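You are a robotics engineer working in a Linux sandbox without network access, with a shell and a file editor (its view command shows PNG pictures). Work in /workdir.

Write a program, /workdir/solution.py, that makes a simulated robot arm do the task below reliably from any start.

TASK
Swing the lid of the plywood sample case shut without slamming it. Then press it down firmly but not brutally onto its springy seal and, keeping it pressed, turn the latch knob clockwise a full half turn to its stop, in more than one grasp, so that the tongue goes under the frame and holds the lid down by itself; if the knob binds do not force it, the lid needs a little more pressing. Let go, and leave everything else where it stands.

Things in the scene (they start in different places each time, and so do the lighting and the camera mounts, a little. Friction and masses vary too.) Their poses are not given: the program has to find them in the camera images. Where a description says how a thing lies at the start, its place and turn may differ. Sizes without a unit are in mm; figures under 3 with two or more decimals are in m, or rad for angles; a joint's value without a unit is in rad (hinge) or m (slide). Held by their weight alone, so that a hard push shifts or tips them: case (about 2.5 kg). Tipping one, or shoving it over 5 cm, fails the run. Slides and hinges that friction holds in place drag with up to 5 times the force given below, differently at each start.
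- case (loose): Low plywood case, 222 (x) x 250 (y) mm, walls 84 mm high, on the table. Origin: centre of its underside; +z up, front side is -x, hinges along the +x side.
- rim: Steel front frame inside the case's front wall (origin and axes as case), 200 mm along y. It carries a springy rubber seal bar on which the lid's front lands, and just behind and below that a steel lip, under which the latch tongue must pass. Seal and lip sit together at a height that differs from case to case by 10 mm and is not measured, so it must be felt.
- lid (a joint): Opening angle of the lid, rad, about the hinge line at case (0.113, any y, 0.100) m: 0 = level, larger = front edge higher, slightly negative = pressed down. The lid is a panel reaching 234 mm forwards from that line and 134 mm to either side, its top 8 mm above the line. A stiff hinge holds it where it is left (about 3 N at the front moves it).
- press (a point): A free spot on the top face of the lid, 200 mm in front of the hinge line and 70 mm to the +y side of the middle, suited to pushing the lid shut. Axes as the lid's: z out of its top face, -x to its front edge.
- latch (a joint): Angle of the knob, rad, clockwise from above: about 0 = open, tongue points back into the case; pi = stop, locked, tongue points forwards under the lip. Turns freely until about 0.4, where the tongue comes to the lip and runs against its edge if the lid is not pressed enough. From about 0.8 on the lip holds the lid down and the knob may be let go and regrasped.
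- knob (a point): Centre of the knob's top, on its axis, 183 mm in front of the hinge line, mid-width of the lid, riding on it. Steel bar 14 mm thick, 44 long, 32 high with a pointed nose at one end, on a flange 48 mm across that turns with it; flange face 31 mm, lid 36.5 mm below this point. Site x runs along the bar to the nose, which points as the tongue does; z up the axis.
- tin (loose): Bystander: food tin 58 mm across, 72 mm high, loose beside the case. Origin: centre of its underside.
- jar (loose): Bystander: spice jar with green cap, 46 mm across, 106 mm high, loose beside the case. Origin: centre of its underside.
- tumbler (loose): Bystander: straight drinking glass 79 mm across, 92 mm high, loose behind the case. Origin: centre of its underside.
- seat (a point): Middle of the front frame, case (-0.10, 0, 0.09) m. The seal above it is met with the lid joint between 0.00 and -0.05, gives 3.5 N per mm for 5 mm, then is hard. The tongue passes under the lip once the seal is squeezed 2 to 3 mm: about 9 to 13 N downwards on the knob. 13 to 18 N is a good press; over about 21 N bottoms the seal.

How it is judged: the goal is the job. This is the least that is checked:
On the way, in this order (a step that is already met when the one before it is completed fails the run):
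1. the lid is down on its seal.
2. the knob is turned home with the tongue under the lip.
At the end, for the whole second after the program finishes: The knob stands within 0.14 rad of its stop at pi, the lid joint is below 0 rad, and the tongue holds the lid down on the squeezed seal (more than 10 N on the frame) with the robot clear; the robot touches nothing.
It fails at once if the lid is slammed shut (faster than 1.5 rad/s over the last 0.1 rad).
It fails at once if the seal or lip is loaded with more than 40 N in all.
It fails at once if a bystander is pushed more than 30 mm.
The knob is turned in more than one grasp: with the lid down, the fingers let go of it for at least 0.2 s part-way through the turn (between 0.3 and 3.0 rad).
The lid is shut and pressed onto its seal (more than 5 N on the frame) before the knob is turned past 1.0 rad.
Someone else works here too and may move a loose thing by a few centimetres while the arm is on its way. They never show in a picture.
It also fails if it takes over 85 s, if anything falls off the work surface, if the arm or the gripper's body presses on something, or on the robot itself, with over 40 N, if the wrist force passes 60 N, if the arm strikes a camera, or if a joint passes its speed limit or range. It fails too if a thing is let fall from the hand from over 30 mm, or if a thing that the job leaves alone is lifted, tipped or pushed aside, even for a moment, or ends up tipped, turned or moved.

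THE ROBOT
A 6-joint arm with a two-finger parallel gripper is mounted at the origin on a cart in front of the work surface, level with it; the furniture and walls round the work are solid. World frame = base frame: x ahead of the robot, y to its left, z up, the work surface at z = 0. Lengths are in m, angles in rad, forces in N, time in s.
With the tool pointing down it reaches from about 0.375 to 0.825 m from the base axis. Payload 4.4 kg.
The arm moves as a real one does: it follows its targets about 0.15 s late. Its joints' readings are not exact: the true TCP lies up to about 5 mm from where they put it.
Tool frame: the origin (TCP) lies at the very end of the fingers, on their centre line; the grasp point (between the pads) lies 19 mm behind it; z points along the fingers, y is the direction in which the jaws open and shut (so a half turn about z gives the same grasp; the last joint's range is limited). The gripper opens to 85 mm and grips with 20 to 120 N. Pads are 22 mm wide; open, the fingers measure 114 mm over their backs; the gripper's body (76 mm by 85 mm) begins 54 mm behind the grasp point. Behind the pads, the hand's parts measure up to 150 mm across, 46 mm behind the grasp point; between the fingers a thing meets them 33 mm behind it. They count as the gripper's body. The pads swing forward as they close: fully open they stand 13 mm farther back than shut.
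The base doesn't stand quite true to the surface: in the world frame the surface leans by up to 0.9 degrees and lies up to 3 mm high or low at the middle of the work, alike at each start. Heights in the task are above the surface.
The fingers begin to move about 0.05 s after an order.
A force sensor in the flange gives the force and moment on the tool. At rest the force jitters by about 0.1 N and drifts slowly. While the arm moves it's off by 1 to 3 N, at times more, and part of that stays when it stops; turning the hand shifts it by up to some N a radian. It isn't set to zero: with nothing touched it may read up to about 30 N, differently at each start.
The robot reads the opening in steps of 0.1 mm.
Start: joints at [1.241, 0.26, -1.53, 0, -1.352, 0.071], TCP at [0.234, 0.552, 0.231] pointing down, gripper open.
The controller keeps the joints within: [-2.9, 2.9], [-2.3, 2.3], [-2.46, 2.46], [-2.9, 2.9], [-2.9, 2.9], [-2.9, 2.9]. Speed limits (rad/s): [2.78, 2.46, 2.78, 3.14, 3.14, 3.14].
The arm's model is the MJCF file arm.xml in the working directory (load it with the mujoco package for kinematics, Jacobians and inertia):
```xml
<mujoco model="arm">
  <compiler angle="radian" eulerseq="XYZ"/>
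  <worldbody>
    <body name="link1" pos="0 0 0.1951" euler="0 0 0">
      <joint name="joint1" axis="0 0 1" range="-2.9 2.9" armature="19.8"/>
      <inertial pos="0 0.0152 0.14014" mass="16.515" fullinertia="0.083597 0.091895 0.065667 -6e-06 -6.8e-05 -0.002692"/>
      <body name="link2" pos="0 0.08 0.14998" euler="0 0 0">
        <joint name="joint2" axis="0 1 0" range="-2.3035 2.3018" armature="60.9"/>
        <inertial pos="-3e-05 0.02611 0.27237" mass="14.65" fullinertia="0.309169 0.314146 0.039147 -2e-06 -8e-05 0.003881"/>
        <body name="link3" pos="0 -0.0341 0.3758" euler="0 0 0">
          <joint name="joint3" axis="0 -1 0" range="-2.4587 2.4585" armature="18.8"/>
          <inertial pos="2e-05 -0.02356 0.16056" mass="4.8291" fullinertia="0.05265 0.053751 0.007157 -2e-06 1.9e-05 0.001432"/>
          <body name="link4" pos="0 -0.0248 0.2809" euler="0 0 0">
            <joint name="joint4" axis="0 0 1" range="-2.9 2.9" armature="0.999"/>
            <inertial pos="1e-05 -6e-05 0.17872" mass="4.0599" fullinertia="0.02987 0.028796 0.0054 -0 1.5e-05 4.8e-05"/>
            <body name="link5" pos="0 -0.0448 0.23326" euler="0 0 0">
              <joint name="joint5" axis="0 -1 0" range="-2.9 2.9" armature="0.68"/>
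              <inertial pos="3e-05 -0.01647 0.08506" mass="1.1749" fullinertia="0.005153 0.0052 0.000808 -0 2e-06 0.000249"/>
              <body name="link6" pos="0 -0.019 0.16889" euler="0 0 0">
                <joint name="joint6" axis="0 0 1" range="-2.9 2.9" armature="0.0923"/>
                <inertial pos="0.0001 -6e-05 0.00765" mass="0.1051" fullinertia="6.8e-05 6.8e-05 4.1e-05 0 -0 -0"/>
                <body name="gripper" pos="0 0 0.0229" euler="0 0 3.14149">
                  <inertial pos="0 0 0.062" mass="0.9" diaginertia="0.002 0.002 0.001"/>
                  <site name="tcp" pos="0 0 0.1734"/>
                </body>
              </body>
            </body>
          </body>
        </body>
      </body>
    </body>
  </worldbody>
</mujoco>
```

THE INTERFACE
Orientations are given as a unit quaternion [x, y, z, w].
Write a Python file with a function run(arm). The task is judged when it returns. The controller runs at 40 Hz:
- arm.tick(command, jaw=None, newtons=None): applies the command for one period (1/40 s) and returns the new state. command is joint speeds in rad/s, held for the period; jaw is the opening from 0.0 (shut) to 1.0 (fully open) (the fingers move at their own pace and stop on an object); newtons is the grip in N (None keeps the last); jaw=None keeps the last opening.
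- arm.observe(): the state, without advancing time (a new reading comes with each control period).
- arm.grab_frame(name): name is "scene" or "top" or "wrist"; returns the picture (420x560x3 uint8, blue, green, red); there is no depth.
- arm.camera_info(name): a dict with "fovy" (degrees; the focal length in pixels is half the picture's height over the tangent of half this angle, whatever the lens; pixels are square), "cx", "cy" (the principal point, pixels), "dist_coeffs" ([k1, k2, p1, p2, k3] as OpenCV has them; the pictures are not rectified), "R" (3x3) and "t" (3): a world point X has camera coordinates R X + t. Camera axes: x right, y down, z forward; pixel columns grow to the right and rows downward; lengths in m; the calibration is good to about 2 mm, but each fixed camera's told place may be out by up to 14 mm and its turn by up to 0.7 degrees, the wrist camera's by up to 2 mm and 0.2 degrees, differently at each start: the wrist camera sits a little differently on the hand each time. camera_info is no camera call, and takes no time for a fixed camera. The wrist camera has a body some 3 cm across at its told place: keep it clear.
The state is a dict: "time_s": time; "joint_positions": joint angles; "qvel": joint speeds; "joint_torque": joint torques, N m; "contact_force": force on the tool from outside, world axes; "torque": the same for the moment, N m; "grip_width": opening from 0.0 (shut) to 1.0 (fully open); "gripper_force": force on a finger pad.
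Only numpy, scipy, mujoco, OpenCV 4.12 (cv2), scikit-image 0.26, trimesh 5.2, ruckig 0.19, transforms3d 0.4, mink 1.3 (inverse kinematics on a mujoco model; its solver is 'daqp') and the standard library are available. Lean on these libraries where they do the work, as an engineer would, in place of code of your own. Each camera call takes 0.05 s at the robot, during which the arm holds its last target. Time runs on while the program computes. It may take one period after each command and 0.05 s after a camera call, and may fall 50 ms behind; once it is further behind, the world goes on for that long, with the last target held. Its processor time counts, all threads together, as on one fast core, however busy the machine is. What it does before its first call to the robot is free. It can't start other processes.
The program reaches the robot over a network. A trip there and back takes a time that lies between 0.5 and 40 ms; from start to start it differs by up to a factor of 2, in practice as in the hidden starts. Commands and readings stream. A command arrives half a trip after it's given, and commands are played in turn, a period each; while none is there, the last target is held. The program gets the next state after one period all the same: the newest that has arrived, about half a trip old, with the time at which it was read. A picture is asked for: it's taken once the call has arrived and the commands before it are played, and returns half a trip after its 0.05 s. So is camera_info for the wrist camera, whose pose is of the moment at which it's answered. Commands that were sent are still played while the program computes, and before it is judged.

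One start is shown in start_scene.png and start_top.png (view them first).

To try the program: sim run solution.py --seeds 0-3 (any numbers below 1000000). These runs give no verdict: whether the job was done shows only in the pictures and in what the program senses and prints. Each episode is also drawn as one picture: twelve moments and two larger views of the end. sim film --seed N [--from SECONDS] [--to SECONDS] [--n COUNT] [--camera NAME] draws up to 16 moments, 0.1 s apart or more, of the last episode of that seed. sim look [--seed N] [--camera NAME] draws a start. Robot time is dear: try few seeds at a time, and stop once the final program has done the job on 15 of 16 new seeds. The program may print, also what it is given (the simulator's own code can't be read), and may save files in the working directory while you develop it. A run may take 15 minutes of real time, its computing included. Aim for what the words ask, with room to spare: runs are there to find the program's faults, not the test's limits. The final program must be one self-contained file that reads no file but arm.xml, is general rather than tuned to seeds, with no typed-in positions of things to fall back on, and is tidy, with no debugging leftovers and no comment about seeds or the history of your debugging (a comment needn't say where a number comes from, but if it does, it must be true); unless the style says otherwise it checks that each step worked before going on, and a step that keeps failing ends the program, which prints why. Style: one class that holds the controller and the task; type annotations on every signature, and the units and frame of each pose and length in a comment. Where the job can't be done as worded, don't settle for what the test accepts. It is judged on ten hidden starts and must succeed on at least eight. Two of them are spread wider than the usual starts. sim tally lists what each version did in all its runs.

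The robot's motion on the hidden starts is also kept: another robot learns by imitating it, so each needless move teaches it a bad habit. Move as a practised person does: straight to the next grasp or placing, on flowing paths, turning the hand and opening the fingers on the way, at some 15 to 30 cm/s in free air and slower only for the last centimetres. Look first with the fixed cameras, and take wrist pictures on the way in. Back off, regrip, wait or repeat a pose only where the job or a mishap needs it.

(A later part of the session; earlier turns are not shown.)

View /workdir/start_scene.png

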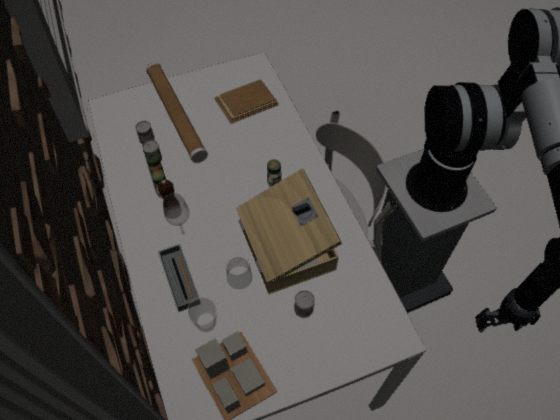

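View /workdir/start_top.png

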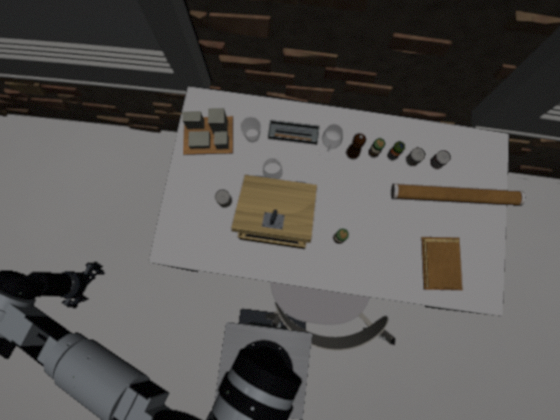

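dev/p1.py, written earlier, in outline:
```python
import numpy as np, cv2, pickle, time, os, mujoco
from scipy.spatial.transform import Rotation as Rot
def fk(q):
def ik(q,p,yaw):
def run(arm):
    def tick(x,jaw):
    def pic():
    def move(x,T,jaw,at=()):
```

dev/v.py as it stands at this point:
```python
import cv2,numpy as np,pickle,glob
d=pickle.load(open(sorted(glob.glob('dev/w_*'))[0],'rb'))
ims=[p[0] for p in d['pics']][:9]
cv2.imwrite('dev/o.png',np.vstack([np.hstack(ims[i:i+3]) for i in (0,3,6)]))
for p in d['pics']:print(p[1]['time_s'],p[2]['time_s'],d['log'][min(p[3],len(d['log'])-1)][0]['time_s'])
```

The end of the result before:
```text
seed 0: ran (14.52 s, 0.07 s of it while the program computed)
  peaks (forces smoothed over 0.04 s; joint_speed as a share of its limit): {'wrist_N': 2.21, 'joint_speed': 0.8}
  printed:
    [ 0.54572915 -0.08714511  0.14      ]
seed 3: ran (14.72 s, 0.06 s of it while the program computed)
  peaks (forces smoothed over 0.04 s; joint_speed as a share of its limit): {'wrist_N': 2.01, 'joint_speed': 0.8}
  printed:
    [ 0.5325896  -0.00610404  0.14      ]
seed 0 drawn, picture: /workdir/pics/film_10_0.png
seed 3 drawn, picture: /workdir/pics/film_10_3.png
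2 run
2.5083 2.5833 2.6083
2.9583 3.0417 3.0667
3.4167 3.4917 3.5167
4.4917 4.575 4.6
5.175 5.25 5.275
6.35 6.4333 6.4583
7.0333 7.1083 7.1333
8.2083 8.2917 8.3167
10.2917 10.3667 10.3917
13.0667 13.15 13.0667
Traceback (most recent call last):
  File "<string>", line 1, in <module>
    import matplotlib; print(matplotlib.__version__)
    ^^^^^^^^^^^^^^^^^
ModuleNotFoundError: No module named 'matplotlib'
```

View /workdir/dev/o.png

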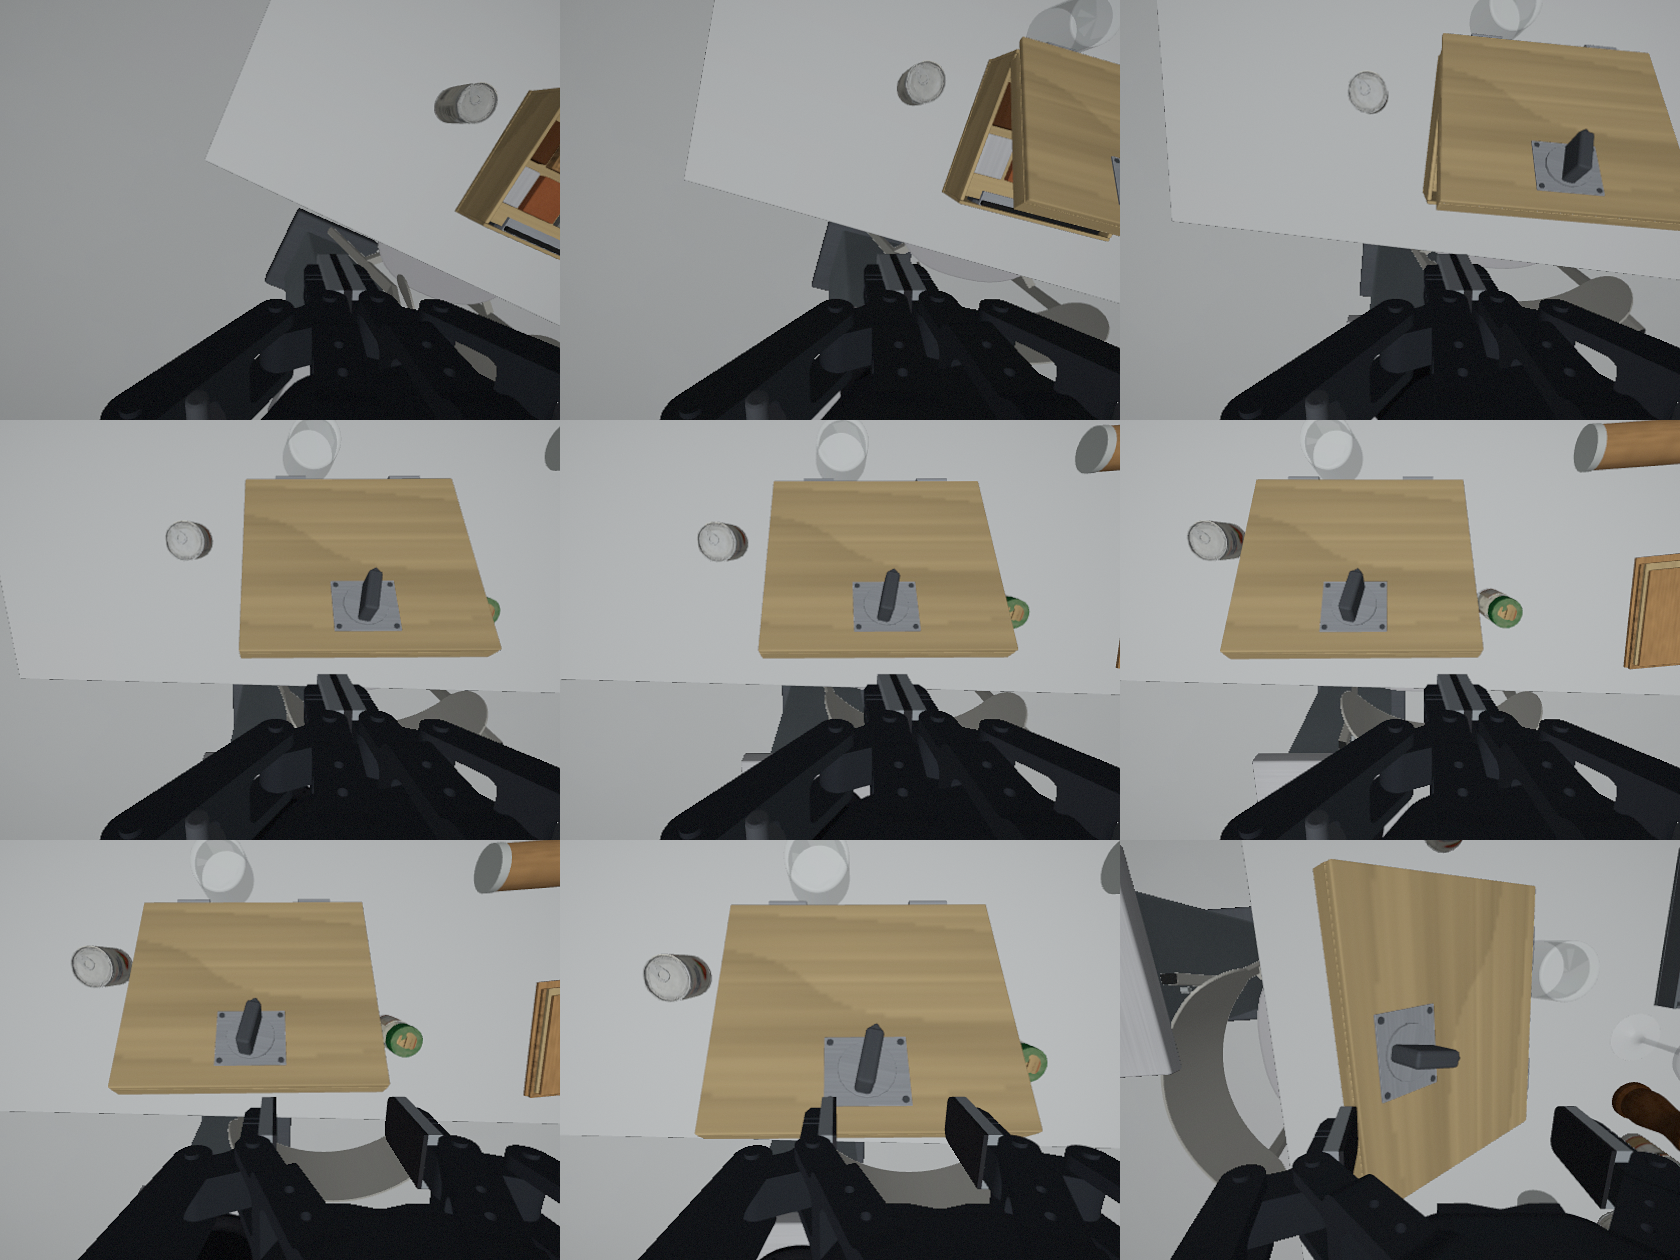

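```bash
cd /workdir; cat > dev/v.py <<'E'
import cv2,numpy as np,pickle,glob,sys
sys.path.insert(0,'dev');from p1 import fk
np.set_printoptions(precision=2,suppress=True,linewidth=200)
rows=[]
for f in sorted(glob.glob('dev/w_*')):
    d=pickle.load(open(f,'rb'))
    a=d['pics'][7][0][130:330,200:400];b=d['pics'][8][0][110:310,180:380];c=d['pics'][1][0][30:250,340:560]
    rows.append(np.hstack([cv2.resize(x,(600,600),interpolation=cv2.INTER_CUBIC) for x in (a,b,c)]))
    for s,q,x in d['log'][::12]:
        p,R=fk(s['joint_positions'])
        print(round(s['time_s'],2),x[3].round(2),(p-x[:3])*1000,(s['joint_positions']-q)*1000,s['contact_force']-d['s']['contact_force'],s['torque']-d['s']['torque'],round(s['grip_width'],2))
    print(d['s']['contact_force'],d['s']['torque'])
cv2.imwrite('dev/o.png',np.vstack(rows))
E
python dev/v.py
```

View /workdir/dev/o.png

```text
0.28 1.17 [-0.01  0.01 -0.01] [-0.03  1.02  1.21  0.08 -1.25 -0.08] [ 0.04 -0.21  0.07] [ 0.    0.   -0.01] 1.0
0.58 1.12 [ -8.47   9.32 -12.98] [ 18.56  20.77  -1.2    0.09  21.83 -22.88] [-1.21  1.11 -1.62] [ 0.05  0.04 -0.  ] 0.6
0.88 0.94 [-22.18  21.01 -34.42] [ 49.32  39.76 -22.2    0.09  56.98 -62.73] [-0.72 -0.44 -1.5 ] [-0.01  0.02  0.01] 0.05
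1.18 0.69 [-24.81  25.18 -35.3 ] [ 60.24  17.27 -49.76   0.08  70.43 -70.23] [ 2.11 -0.26 -0.71] [-0.04 -0.03 -0.  ] 0.0
1.48 0.53 [-13.28  13.9  -17.53] [ 33.93  -5.35 -40.03   0.06  42.43 -39.39] [ 3.37 -1.71 -0.07] [-0.15 -0.05 -0.  ] 0.0
1.78 0.5 [-0.9   1.33  2.28] [ 2.7  -6.85 -2.94  0.07  4.99 -4.51] [ 3.25 -1.86 -0.11] [-0.13 -0.06 -0.  ] 0.0
2.08 0.48 [-4.02 13.42  1.63] [20.53 17.44 21.91  0.08 -1.13  5.84] [ 3.06 -1.77 -0.69] [-0.1  -0.02  0.  ] 0.0
2.38 0.41 [-13.19  41.09  -2.75] [71.06 57.25 53.44  0.09 -4.09 24.93] [ 3.32 -1.25 -1.42] [-0.05 -0.04 -0.  ] 0.0
2.76 0.29 [-19.86  55.26   3.33] [115.15  31.46  36.53   0.1   -1.81  51.66] [ 4.8  -0.38 -0.94] [-0.06 -0.02 -0.  ] 0.0
3.14 0.15 [-14.88  41.13   2.62] [ 92.48 -11.41  -5.43   0.06  -0.78  51.45] [ 4.59 -5.31 -0.15] [-0.27 -0.03  0.01] 0.0
3.52 0.05 [-13.29  20.52   0.44] [ 46.   -30.57 -28.22   0.04  -3.19  24.98] [ 5.62 -5.71 -0.91] [-0.31 -0.05  0.  ] 0.0
3.82 0.0 [-10.64  13.    -0.49] [ 27.48 -24.78 -25.18   0.07  -4.    14.54] [ 6.63 -5.65 -0.28] [-0.25 -0.06  0.  ] 0.0
4.12 0.0 [-1.84  0.11 -0.38] [ 0.35 -0.56 -1.3   0.08 -3.87  0.93] [ 5.35 -5.15 -0.46] [-0.21 -0.03  0.01] 0.0
4.42 0.0 [-0.65  0.17 -0.55] [ 0.35 -0.14 -1.21  0.08 -0.76  0.09] [ 5.14 -4.69 -0.97] [-0.22 -0.02  0.01] 0.0
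4.8 0.0 [0.25 6.9  0.6 ] [13.58 -0.89  0.31  0.09 -0.14 12.07] [ 4.68 -4.86 -0.67] [-0.2  -0.    0.01] 0.0
5.1 0.0 [-0.19 30.11  1.86] [ 59.29 -12.22  -8.49   0.09  -0.09  56.39] [ 4.31 -4.28 -0.81] [-0.18 -0.01  0.01] 0.0
5.47 0.0 [-0.12 30.17  1.26] [ 57.62 -20.48 -18.27   0.09   0.27  56.14] [ 5.45 -4.32 -0.45] [-0.17 -0.04  0.  ] 0.0
5.78 0.0 [0.35 7.58 0.62] [14.17 -6.54 -5.53  0.07  0.79 16.96] [ 5.16 -5.66 -0.41] [-0.25 -0.02  0.01] 0.0
6.08 0.0 [ 0.55  0.3  -0.33] [0.74 0.89 0.29 0.08 0.79 0.33] [ 5.5  -5.09 -0.33] [-0.21 -0.04  0.01] 0.0
6.46 0.0 [ 0.55  0.3  -0.32] [ 0.72  0.89  0.31  0.08  0.78 -0.05] [ 5.63 -5.04 -0.67] [-0.21 -0.04  0.  ] 0.0
6.76 0.0 [-1.49 -8.67 11.08] [-16.69   4.76  26.62   0.07 -20.29 -16.51] [ 4.23 -5.06 -0.3 ] [-0.22  0.02  0.02] 0.42
7.13 0.0 [-2.84 -9.68 12.73] [-19.    -0.9   23.88   0.09 -23.68 -18.77] [ 5.42 -4.9   0.12] [-0.19 -0.07  0.  ] 0.6
7.43 0.0 [ -2.35 -12.7   19.46] [-24.34  -7.44  30.19   0.08 -30.65 -23.95] [ 6.03 -5.99  0.11] [-0.26 -0.06 -0.01] 0.6
7.73 0.0 [-0.76 -0.73  3.14] [-1.55 -4.19  1.8   0.09 -3.8  -3.09] [ 5.48 -4.5  -0.63] [-0.19 -0.04  0.  ] 0.6
8.03 0.0 [ 0.44 -0.15  0.5 ] [-0.26  0.23  1.22  0.08 -0.02 -0.01] [ 5.63 -5.57  0.19] [-0.23 -0.05 -0.  ] 0.6
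8.42 0.01 [ 0.45 -0.15  0.49] [-0.26  0.24  1.21  0.08  0.02  7.65] [ 5.84 -5.27  0.37] [-0.22 -0.05  0.  ] 0.67
8.72 0.21 [ 0.44 -0.15  0.47] [ -0.26   0.23   1.17   0.08   0.02 142.16] [ 5.71 -5.35  0.62] [-0.22 -0.06  0.  ] 1.0
9.02 0.7 [-0.14 -0.1  -0.29] [ -0.27   0.24  -0.31   0.08   0.02 282.95] [ 3.39 -2.81 -0.28] [-0.15 -0.03  0.01] 1.0
9.32 1.22 [-0.14 -0.1  -0.29] [ -0.27   0.23  -0.31   0.08   0.02 268.37] [1.25 0.43 0.24] [ 0.01 -0.01 -0.  ] 1.0
9.62 1.48 [-0.14 -0.1  -0.29] [ -0.27   0.23  -0.31   0.08   0.02 112.65] [-0.81 -0.03  0.1 ] [0.02 0.03 0.01] 1.0
9.92 1.5 [-0.14 -0.1  -0.29] [-0.27  0.24 -0.31  0.08  0.02  6.86] [-2.67 -0.04  1.08] [0.04 0.08 0.01] 1.0
10.22 1.5 [-0.14 -0.1  -0.29] [-0.27  0.23 -0.31  0.08  0.02  0.41] [-2.97 -0.22  0.67] [0.04 0.09 0.02] 1.0
10.59 1.47 [-0.14 -0.1  -0.29] [ -0.27   0.23  -0.31   0.08   0.02 -27.25] [-2.69 -0.04  0.8 ] [0.04 0.08 0.01] 1.0
10.89 1.22 [-0.14 -0.1  -0.29] [  -0.26    0.23   -0.31    0.08    0.02 -163.04] [-1.58  0.01  0.19] [0.04 0.05 0.01] 1.0
11.19 0.67 [-0.14 -0.1  -0.29] [  -0.27    0.23   -0.31    0.08    0.02 -322.36] [ 0.01  0.46 -0.39] [-0.01  0.    0.  ] 1.0
11.49 -0.06 [-0.14 -0.1  -0.29] [  -0.27    0.24   -0.31    0.08    0.02 -408.43] [ 4.07 -2.42 -1.05] [-0.14 -0.05  0.  ] 1.0
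11.79 -0.78 [-0.14 -0.1  -0.29] [  -0.27    0.23   -0.31    0.08    0.02 -379.42] [ 5.26 -8.53 -0.11] [-0.3   0.01  0.01] 1.0
12.09 -1.29 [-0.14 -0.1  -0.29] [  -0.26    0.23   -0.32    0.08    0.02 -248.68] [  3.79 -12.21   0.05] [-0.37  0.13  0.03] 1.0
12.39 -1.49 [-0.14 -0.1  -0.29] [ -0.27   0.24  -0.31   0.08   0.02 -84.74] [  0.41 -13.77  -0.63] [-0.37  0.23  0.04] 1.0
12.69 -1.5 [-0.07  0.31 -0.29] [ 0.52  0.24 -0.31  0.08  0.02 -4.81] [  0.35 -13.83  -0.16] [-0.35  0.22  0.05] 1.0
12.99 -1.5 [-0.06  0.37 -0.29] [ 0.64  0.23 -0.31  0.08  0.02 -0.28] [  0.92 -13.84   0.31] [-0.35  0.21  0.05] 1.0
[  4.74   8.38 -13.99] [ 0.2  -0.27 -0.09]
0.32 1.17 [-0.01  0.01 -0.01] [-0.03  1.03  1.22  0.08 -1.25 -0.08] [-0.24  0.13  0.12] [ 0. -0.  0.] 1.0
0.62 1.12 [ -8.75   9.39 -13.24] [ 19.05  21.2   -1.19   0.08  21.83 -24.22] [-0.8  -0.62 -0.64] [ 0.01  0.04 -0.  ] 0.63
0.92 0.94 [-24.16  22.94 -37.58] [ 53.69  44.1  -23.42   0.09  61.89 -68.37] [-0.4   0.86 -2.37] [ 0.01  0.03 -0.  ] 0.08
1.22 0.69 [-27.4   27.95 -39.23] [ 66.53  20.58 -53.78   0.08  77.61 -77.68] [-0.13 -0.64 -1.88] [-0.01  0.01  0.  ] 0.0
1.52 0.53 [-15.14  15.83 -20.25] [ 38.63  -4.79 -44.73   0.07  47.65 -44.38] [ 0.07 -2.19 -1.41] [-0.05 -0.02 -0.  ] 0.0
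1.82 0.5 [-1.16  1.68  1.77] [ 3.44 -6.86 -3.95  0.07  6.08 -5.52] [ 0.62 -1.93 -1.18] [-0.05 -0.01  0.  ] 0.0
2.12 0.48 [-4.15 11.24  1.47] [18.28 13.1  16.97  0.08 -0.85  2.37] [-0.37 -1.7  -1.26] [-0.02  0.02  0.  ] 0.0
2.42 0.41 [-12.59  36.94  -2.4 ] [63.35 51.38 48.82  0.09 -3.8  14.1 ] [-0.07 -0.66 -0.3 ] [0.02 0.01 0.  ] 0.0
2.81 0.29 [-19.32  47.12   3.58] [96.98 29.28 35.66  0.1  -3.42 30.19] [-0.21 -0.71 -0.74] [0.05 0.05 0.  ] 0.0
3.21 0.15 [-14.04  33.83   1.96] [75.66 -0.85  3.05  0.05 -2.13 31.28] [ 0.61 -3.18 -0.3 ] [-0.11 -0.03  0.01] 0.0
3.61 0.05 [-10.16  14.92   1.19] [ 35.6  -17.78 -14.57   0.04  -2.92  15.05] [-0.03 -2.52 -0.98] [-0.12 -0.02  0.02] 0.0
3.91 0.0 [-7.34 14.29  0.81] [ 31.69 -11.95  -9.93   0.07  -3.52  10.48] [ 0.43 -0.61 -0.65] [-0.02 -0.01  0.02] 0.0
4.21 0.0 [-0.38  0.26 -0.88] [ 0.61  1.39 -0.37  0.07 -0.93  0.59] [ 0.15 -1.49 -0.66] [-0.03 -0.    0.02] 0.0
4.51 0.0 [ 0.07  0.34 -0.53] [ 0.59  1.38  0.32  0.08 -0.24  0.02] [-0.68 -1.8  -0.09] [-0.02  0.01  0.02] 0.0
4.9 0.0 [ 0.21  7.   -0.44] [13.69  3.59  2.63  0.08  0.02 12.54] [-1.11 -1.28 -0.57] [-0.    0.02  0.02] 0.0
5.2 0.0 [ 1.95 32.82  3.1 ] [65.36  4.92 10.82  0.09  0.32 62.62] [-0.33 -1.06 -1.23] [0.02 0.01 0.02] 0.0
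5.59 0.0 [ 1.29 33.09  3.99] [67.03 -9.26 -1.11  0.1   0.08 65.18] [ 0.69 -0.65 -1.62] [0.03 0.01 0.02] 0.0
5.89 0.0 [-2.41  9.6   1.66] [ 19.05 -12.8   -9.13   0.07  -0.17  21.4 ] [-0.44 -0.98 -0.61] [-0.06  0.02  0.03] 0.0
6.19 0.0 [ 0.02  0.44 -0.38] [ 0.83  0.64 -0.11  0.08 -0.17  0.48] [ 0.52 -0.85 -0.22] [-0.01 -0.01  0.02] 0.0
6.58 0.0 [ 0.05  0.43 -0.32] [ 0.82  0.65  0.01  0.08 -0.19 -0.05] [ 0.16 -1.07 -0.29] [-0.01  0.    0.02] 0.0
6.88 0.0 [-0.81 -8.54 11.08] [-17.27   0.84  22.52   0.08 -17.9  -17.94] [-0.37 -1.47 -1.01] [-0.01  0.02  0.02] 0.39
7.28 0.0 [-2.49 -8.86 12.62] [-17.73  -6.25  18.47   0.1  -21.53 -17.87] [ 0.71 -2.32 -1.45] [ 0.01 -0.01  0.02] 0.6
7.58 0.0 [ -2.3  -14.29  22.05] [-27.92 -14.    29.06   0.08 -34.34 -26.84] [ 0.16 -2.71 -0.32] [-0.03 -0.01  0.01] 0.6
7.88 0.0 [-1.13 -1.11  0.24] [-2.08  1.07  1.54  0.09 -4.67 -3.77] [ 0.42 -2.1  -0.97] [-0.01 -0.01  0.01] 0.6
8.18 0.0 [ 0.39 -0.06 -0.2 ] [-0.23  1.46  1.08  0.08 -0.03 -0.03] [-0.06 -2.66 -0.67] [-0.03  0.01  0.01] 0.6
8.58 0.01 [ 0.41 -0.06 -0.2 ] [-0.23  1.46  1.09  0.08  0.02  7.65] [-0.19 -2.34 -0.68] [-0.03  0.01  0.01] 0.64
8.88 0.21 [ 0.41 -0.06  0.06] [ -0.23   0.97   1.09   0.08   0.02 152.47] [-0.05 -2.5  -0.85] [-0.03  0.    0.02] 1.0
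9.18 0.7 [ 0.42 -0.06  0.5 ] [ -0.23   0.11   1.08   0.08   0.02 309.57] [ 0.34 -1.5  -1.16] [-0.03  0.01  0.01] 1.0
9.48 1.22 [ 0.43 -0.06  0.5 ] [ -0.23   0.11   1.08   0.08   0.02 297.7 ] [ 0.03 -1.76  0.01] [-0.01  0.01 -0.01] 1.0
9.78 1.48 [ 0.43 -0.06  0.5 ] [ -0.23   0.11   1.09   0.08   0.02 128.17] [-0.6   0.04 -1.34] [-0.01  0.02  0.  ] 1.0
10.08 1.5 [ 0.42 -0.06  0.5 ] [-0.23  0.11  1.08  0.08  0.02  8.32] [-0.88  0.09 -1.48] [-0.01  0.02  0.01] 1.0
10.38 1.5 [-0.19 -0.1  -0.31] [-0.23  0.11 -0.49  0.08  0.02  0.45] [-1.13 -0.62 -1.25] [-0.01  0.02  0.  ] 1.0
10.78 1.47 [-0.17 -0.1   0.42] [ -0.23  -1.32  -0.49   0.08   0.02 -27.26] [-0.72 -0.44 -1.56] [-0.01  0.01 -0.  ] 1.0
11.07 1.22 [-0.17 -0.1   0.42] [  -0.23   -1.33   -0.49    0.08    0.02 -175.74] [-0.08  0.13 -1.86] [-0.01  0.01 -0.  ] 1.0
11.38 0.67 [-0.17 -0.1   0.42] [  -0.23   -1.33   -0.49    0.08    0.02 -351.93] [ 0.42 -0.22 -0.7 ] [-0.01  0.01 -0.  ] 1.0
11.68 -0.06 [-0.17 -0.1   0.42] [  -0.23   -1.33   -0.49    0.08    0.02 -449.13] [-0.06 -2.19 -0.78] [-0.02  0.    0.01] 1.0
11.97 -0.78 [-0.17 -0.1   0.42] [  -0.23   -1.33   -0.49    0.08    0.02 -419.92] [-0.46 -2.57 -1.74] [-0.04  0.01  0.02] 1.0
12.28 -1.29 [-0.17 -0.1   0.42] [  -0.23   -1.33   -0.49    0.08    0.02 -277.73] [-1.18 -2.57 -0.6 ] [-0.03  0.02  0.04] 1.0
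12.57 -1.49 [-0.17 -0.1   0.42] [ -0.23  -1.33  -0.49   0.08   0.02 -96.85] [-0.52 -2.19 -1.24] [-0.02  0.01  0.06] 1.0
12.88 -1.5 [-0.17 -0.1   0.43] [-0.23 -1.33 -0.49  0.08  0.02 -5.86] [-2.06 -2.42 -0.81] [-0.03  0.03  0.04] 1.0
13.18 -1.5 [-0.16  0.31  0.42] [ 0.57 -1.33 -0.49  0.08  0.02 -0.32] [-1.6  -2.59 -1.19] [-0.03  0.03  0.04] 1.0
[4.11 0.34 1.07] [ 0.01 -0.06 -0.02]
```

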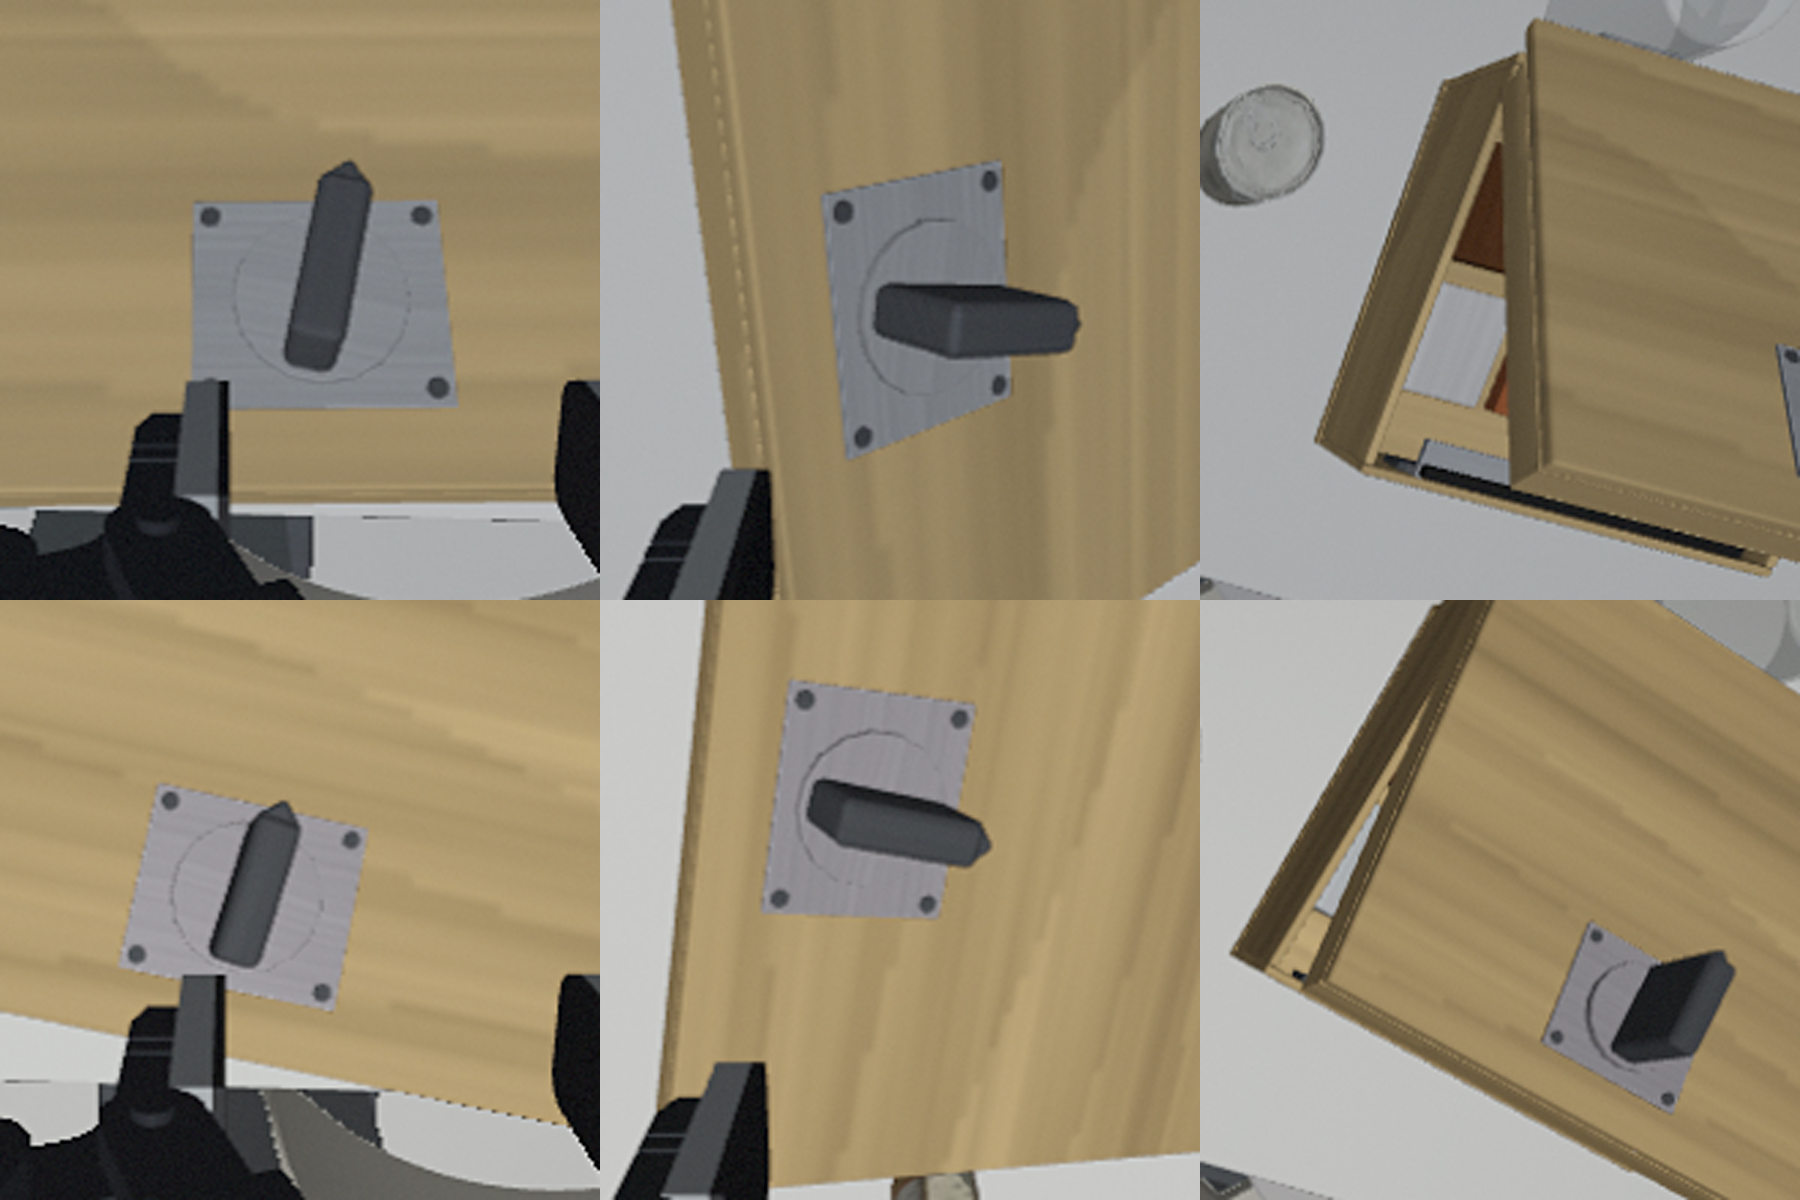

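```bash
cd /workdir; cat > dev/vis.py <<'E'
import numpy as np, cv2, itertools
from scipy.spatial.transform import Rotation
HINGE=np.array([.113,0,.1])
def box(lo,hi): return np.array(list(itertools.product(*zip(lo,hi))),float)
G=dict(xb=0.,zb=-.015,a=.030,b=.036,px=-.183,pz=.0095,xf=-.234,w=.134)
def frames(e):
    R=Rotation.from_euler('xyz',e[3:6]).as_matrix();c,s=np.cos(e[6]),np.sin(e[6])
    return (R,e[:3]),(R@np.array([[c,0,s],[0,1,0],[-s,0,c]]),e[:3]+R@HINGE)
def project(cam,X):
    Y=X@cam['R'].T+cam['t'];u=Y[:,:2]/np.maximum(Y[:,2:],.02)
    r2=np.minimum((u*u).sum(1,keepdims=True),1.5)
    return u*(1+cam['dist_coeffs'][0]*r2)*210/np.tan(np.radians(cam['fovy']/2))+[cam['cx'],cam['cy']]
def world(e,P,on):
    (R,t),(R2,t2)=frames(e)
    return np.where(on[:,None],P@R2.T+t2,P@R.T+t)
def woodmap(im):
    f=cv2.GaussianBlur(im,(3,3),0).astype(np.float32);b,g,r=cv2.split(f);v=b+g+r
    c=(r-b)/(v+15)
    cs,vs=c[::4,::4],v[::4,::4]
    bright=cs[vs>np.median(vs)]
    base=np.percentile(bright,10)
    return np.clip((c-base-.02)/.12,0,1).astype(np.float32),v
def outline(cam,e,plate):
    sol=[(box([-.111,-.125,0],[.111,.125,.084]),False,1),(box([G['xf'],-G['w'],G['zb']],[G['xb'],G['w'],.008]),True,1)]
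    if plate: sol.append((box([G['px']-G['a'],-G['b'],.008],[G['px']+G['a'],G['b'],G['pz']]),True,-1))
    cover=np.zeros((420,560),np.uint8);A=[];B=[];on=[];sg=[];P=[]
    for V,o,s in sol:
        uv=project(cam,world(e,V,np.full(len(V),o)));h=cv2.convexHull(uv.astype(np.float32),returnPoints=False)[:,0]
        cv2.fillConvexPoly(cover,np.round(uv[h]).astype(np.int32),1)
        for i,j in zip(h,np.roll(h,-1)):
            L=np.linalg.norm(V[j]-V[i]);n=int(L/(.01 if s>0 else .003))
            if n<3:continue
            P.append(V[i]+np.linspace(.08,.92,n)[:,None]*(V[j]-V[i]));A.append(np.tile((V[j]-V[i])/L,(n,1)));on+=[o]*n;sg+=[s]*n
    P=np.vstack(P);A=np.vstack(A);on=np.array(on);sg=np.array(sg)
    uv=project(cam,world(e,P,on));t=project(cam,world(e,P+1e-3*A,on))-uv
    n=np.c_[t[:,1],-t[:,0]]/np.linalg.norm(t,axis=1,keepdims=True)*sg[:,None]
    ok=((uv>4)&(uv<[555,415])).all(1);o=np.round(np.clip(uv+3*n,0,[559,419])).astype(int)
    ok&=(sg<0)|(cover[o[:,1],o[:,0]]==0)
    return P[ok],on[ok],uv[ok],n[ok],sg[ok]
def measure(cam,wood,v,e,reach):
    P,on,uv,n,sg=outline(cam,e,reach<.013)
    scale=210/np.tan(np.radians(cam['fovy']/2))/(cam['R']@(e[:3]+[0,0,.12])+cam['t'])[2]
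    half=max(reach*scale,4);s=np.linspace(-half,half,32)
    g=(uv[:,None]+s[None,:,None]*n[:,None]).astype(np.float32)
    w=cv2.remap(wood,g,None,cv2.INTER_LINEAR,borderMode=cv2.BORDER_REPLICATE);b=cv2.remap(v,g,None,cv2.INTER_LINEAR,borderMode=cv2.BORDER_REPLICATE)
    k=np.cumsum(w-.5,1).argmax(1);ok=(k>1)&(k<29);k=np.clip(k,2,28);i=np.arange(len(k))
    d=s[k]+(s[1]-s[0])*np.clip((w[i,k]-.5)/np.maximum(w[i,k]-w[i,k+1],1e-3),0,1)
    m=int(np.ceil(2.5/(s[1]-s[0])))
    ki,ko=np.maximum(k-m,0),np.minimum(k+1+m,31)
    clear=b[i,ko]>.5*b[i,ki]
    ok&=clear&(w[i,ki]-w[i,ko]>.4)
    return P[ok],on[ok],uv[ok]+d[ok,None]*n[ok],n[ok],sg[ok],half,clear.sum()
def fit(cam,wood,v,e0,sig,reaches=(.06,.04,.02,.012,.008,.005,.004)):
    e=e0.copy()
    for reach in reaches:
        P,on,tg,n,sg,half,tot=measure(cam,wood,v,e,reach)
        if len(P)<15:return e,0,0
        f=lambda e:((project(cam,world(e,P,on))-tg)*n).sum(1)
        r=f(e);J=np.stack([(f(e+1e-5*d)-r)/1e-5 for d in np.eye(7)],1);dx=np.zeros(7)
        for c in (half/2,half/4,half/6):
            w=1/(1+((r+J@dx)/c)**2)/c**2/8
            dx=-np.linalg.solve(J.T@(J*w[:,None])+np.diag(sig**-2.),J.T@(w*r)+(e-e0)/sig**2)
        e=e+dx
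    k=(abs(r+J@dx)<1.5).sum()
    return e,k/tot,k
def draw(im,cam,e,z=2):
    o=cv2.resize(im,None,fx=z,fy=z,interpolation=cv2.INTER_CUBIC)
    for p in outline(cam,e,True)[2]:cv2.circle(o,tuple(np.round((p+.5)*z-.5).astype(int)),1,(0,0,255),-1)
    return o
def coarse(d):
    im,cam=d['top'];wood,v=woodmap(im)
    mk=cv2.morphologyEx(((wood>.5)&(v>.4*np.percentile(v,90))).astype(np.uint8),cv2.MORPH_OPEN,np.ones((5,5)))
    cs=sorted(cv2.findContours(mk,cv2.RETR_EXTERNAL,cv2.CHAIN_APPROX_SIMPLE)[0],key=cv2.contourArea)[::-1]
    u=cs[0][:,0].astype(float);F=210/np.tan(np.radians(cam['fovy']/2))
    r=np.c_[(u-[cam['cx'],cam['cy']])/F,np.ones(len(u))]@cam['R'];o=-cam['R'].T@cam['t'];X=o+r*((.12-o[2])/r[:,2:])
    (x,y),_,a=cv2.minAreaRect(X[:,:2].astype(np.float32));yaw=(np.radians(a)+np.pi/4)%(np.pi/2)-np.pi/4
    sig=np.array([.05,.05,.003,.005,.005,.3,.3])
    a=fit(cam,wood,v,np.array([x,y,0,0,0,yaw,.5]),sig,(.04,.02,.012,.012,.008))
    im,cam=d['scene'];b=fit(cam,*woodmap(im),a[0],sig)
    return a,b
E
cat > dev/t1.py <<'E'
import sys,glob,pickle,time;sys.path.insert(0,'dev')
from vis import *;from p1 import fk
np.set_printoptions(precision=4,suppress=True,linewidth=200)
for f in sorted(glob.glob('dev/st_*')):
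    d=pickle.load(open(f,'rb'));t=time.time();a,b=coarse(d);print(a,b,time.time()-t,sep='\n ')
def wcam(d,q):
    c=dict(d['wrist'][1]);p0,R0=fk(d['s']['joint_positions']);p,R=fk(q)
    Rc=c['R']@R0;tc=c['R']@p0+c['t'];c['R']=Rc@R.T;c['t']=tc-c['R']@p;return c
ims=[]
for f in sorted(glob.glob('dev/w_*')):
    d=pickle.load(open(f,'rb'));a,b=coarse(d);e=b[0];print(a,b)
    for i,(im,s0,s1,k) in enumerate(d['pics']):
        if i==0:continue
        c=wcam(d,s1['joint_positions']);t=time.time()
        r=fit(c,*woodmap(im),e,np.array([.05,.05,.005,.015,.015,.3,.3]));print(i,r,time.time()-t)
        if i in(1,7,8):ims.append(draw(im,c,r[0],1.2))
cv2.imwrite('dev/o.png',np.vstack([np.hstack(ims[:3]),np.hstack(ims[3:])]))
E
python dev/t1.py
```

View /workdir/dev/o.png

```text
(array([ 0.5761,  0.066 , -0.0022, -0.0002, -0.0003, -0.097 ,  0.4392]), np.float64(0.9052132701421801), np.int64(191))
 (array([ 0.594 ,  0.0537, -0.0039,  0.0005,  0.0017, -0.097 ,  0.4486]), np.float64(0.9308755760368663), np.int64(202))
 0.06419515609741211
(array([ 0.5468, -0.0852, -0.0024,  0.0006, -0.0002,  0.002 ,  0.6499]), np.float64(0.9807692307692307), np.int64(204))
 (array([ 0.5179, -0.0827, -0.0038,  0.0013,  0.0018, -0.0088,  0.6737]), np.float64(0.8798076923076923), np.int64(183))
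 0.04793357849121094
(array([ 0.537 , -0.0711, -0.0019,  0.0004, -0.0005,  0.0705,  0.5525]), np.float64(0.9803921568627451), np.int64(200))
 (array([ 0.5213, -0.0505, -0.0036,  0.0014,  0.0013,  0.0517,  0.571 ]), np.float64(0.8272251308900523), np.int64(158))
 0.05001640319824219
(array([ 0.5406, -0.0068, -0.0019,  0.0001, -0.0002, -0.2201,  0.3479]), np.float64(0.9800995024875622), np.int64(197))
 (array([ 0.5441, -0.0017, -0.0025,  0.0015, -0.0016, -0.2112,  0.3483]), np.float64(0.9906103286384976), np.int64(211))
 0.0464019775390625
(array([ 0.5901,  0.0976, -0.0023, -0.0005, -0.0003, -0.2264,  0.5635]), np.float64(0.9733333333333334), np.int64(219))
 (array([ 0.586 ,  0.0829, -0.002 ,  0.0012, -0.0024, -0.1924,  0.5667]), np.float64(0.902127659574468), np.int64(212))
 0.04861164093017578
(array([ 0.6051, -0.0112, -0.0022,  0.0001, -0.0001,  0.0824,  0.3197]), np.float64(0.9658536585365853), np.int64(198))
 (array([ 0.6026, -0.0264, -0.0028,  0.001 ,  0.0003,  0.095 ,  0.359 ]), np.float64(0.9381443298969072), np.int64(182))
 0.0602872371673584
(array([ 0.5745,  0.0017, -0.0014,  0.0001, -0.0005,  0.0538,  0.6027]), np.float64(0.6019417475728155), np.int64(124))
 (array([ 0.586 ,  0.0018, -0.0031,  0.0003,  0.0018,  0.0532,  0.7177]), np.float64(0.8703703703703703), np.int64(188))
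 0.08243155479431152
(array([ 0.5833,  0.082 , -0.0013, -0.0013, -0.0007, -0.3713,  0.4312]), np.float64(0.9776785714285714), np.int64(219))
 (array([ 0.5648,  0.0902, -0.0027, -0.0009,  0.0002, -0.3788,  0.4631]), np.float64(0.8991228070175439), np.int64(205))
 0.08222460746765137
(array([ 0.5468, -0.0852, -0.0024,  0.0006, -0.0002,  0.002 ,  0.6499]), np.float64(0.9807692307692307), np.int64(204)) (array([ 0.5179, -0.0827, -0.0038,  0.0013,  0.0018, -0.0088,  0.6737]), np.float64(0.8798076923076923), np.int64(183))
1 (array([ 0.5336, -0.1141, -0.0036,  0.0038,  0.001 , -0.0285,  0.6788]), np.float64(0.9887640449438202), np.int64(88)) 0.03346753120422363
2 (array([ 0.5357, -0.1017, -0.0037,  0.0151,  0.0001, -0.016 ,  0.6583]), np.float64(0.9510869565217391), np.int64(175)) 0.03227949142456055
3 (array([ 0.5343, -0.0835, -0.0021,  0.014 ,  0.0001,  0.002 ,  0.6602]), np.float64(0.9508196721311475), np.int64(174)) 0.029112815856933594
4 (array([ 0.5339, -0.0938, -0.0025,  0.0118,  0.0006,  0.0018,  0.658 ]), np.float64(0.9565217391304348), np.int64(176)) 0.03287005424499512
5 (array([ 0.534 , -0.0831, -0.0025,  0.008 ,  0.0005,  0.0036,  0.6587]), np.float64(0.9508196721311475), np.int64(174)) 0.030637502670288086
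6 (array([ 0.5337, -0.0775, -0.0087,  0.0087,  0.0069,  0.0052,  0.6534]), np.float64(0.9672131147540983), np.int64(177)) 0.026590824127197266
7 (array([ 0.5339, -0.0838, -0.0018,  0.01  , -0.0002,  0.0031,  0.6585]), np.float64(0.9065934065934066), np.int64(165)) 0.02579498291015625
8 (array([ 0.5332, -0.0856, -0.0016,  0.0123,  0.0074,  0.0021,  0.6616]), np.float64(0.9178743961352657), np.int64(190)) 0.027658700942993164
9 (array([ 0.536 , -0.0838, -0.0013,  0.0039, -0.0006,  0.0054,  0.6611]), np.float64(0.9016393442622951), np.int64(165)) 0.025910615921020508
(array([ 0.5406, -0.0068, -0.0019,  0.0001, -0.0002, -0.2201,  0.3479]), np.float64(0.9800995024875622), np.int64(197)) (array([ 0.5441, -0.0017, -0.0025,  0.0015, -0.0016, -0.2112,  0.3483]), np.float64(0.9906103286384976), np.int64(211))
1 (array([ 0.5354, -0.0207, -0.0008,  0.0128, -0.0057, -0.2517,  0.3799]), np.float64(0.9553072625698324), np.int64(171)) 0.029463768005371094
2 (array([ 0.5362, -0.0126, -0.002 ,  0.0136, -0.002 , -0.2435,  0.3746]), np.float64(0.9523809523809523), np.int64(200)) 0.03274178504943848
3 (array([ 0.5354,  0.004 , -0.001 ,  0.0115, -0.0032, -0.2237,  0.3707]), np.float64(0.978021978021978), np.int64(178)) 0.0331728458404541
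4 (array([ 0.5356, -0.006 , -0.0009,  0.0107, -0.0033, -0.2247,  0.368 ]), np.float64(0.9781420765027322), np.int64(179)) 0.03329062461853027
5 (array([ 0.5354,  0.0044, -0.0009,  0.0044, -0.0033, -0.2239,  0.369 ]), np.float64(0.989010989010989), np.int64(180)) 0.02905893325805664
6 (array([ 0.535 ,  0.0111, -0.0081,  0.0058,  0.004 , -0.2228,  0.3593]), np.float64(0.989010989010989), np.int64(180)) 0.02545785903930664
7 (array([ 0.5356,  0.0042, -0.0004,  0.01  , -0.0038, -0.2253,  0.3685]), np.float64(0.9234972677595629), np.int64(169)) 0.02242875099182129
8 (array([ 0.5344,  0.003 , -0.0013,  0.0101, -0.0029, -0.2246,  0.3776]), np.float64(0.9510869565217391), np.int64(175)) 0.0267336368560791
9 (array([ 0.5369,  0.003 , -0.0002,  0.0031, -0.0041, -0.2225,  0.373 ]), np.float64(0.9555555555555556), np.int64(172)) 0.026284456253051758
```

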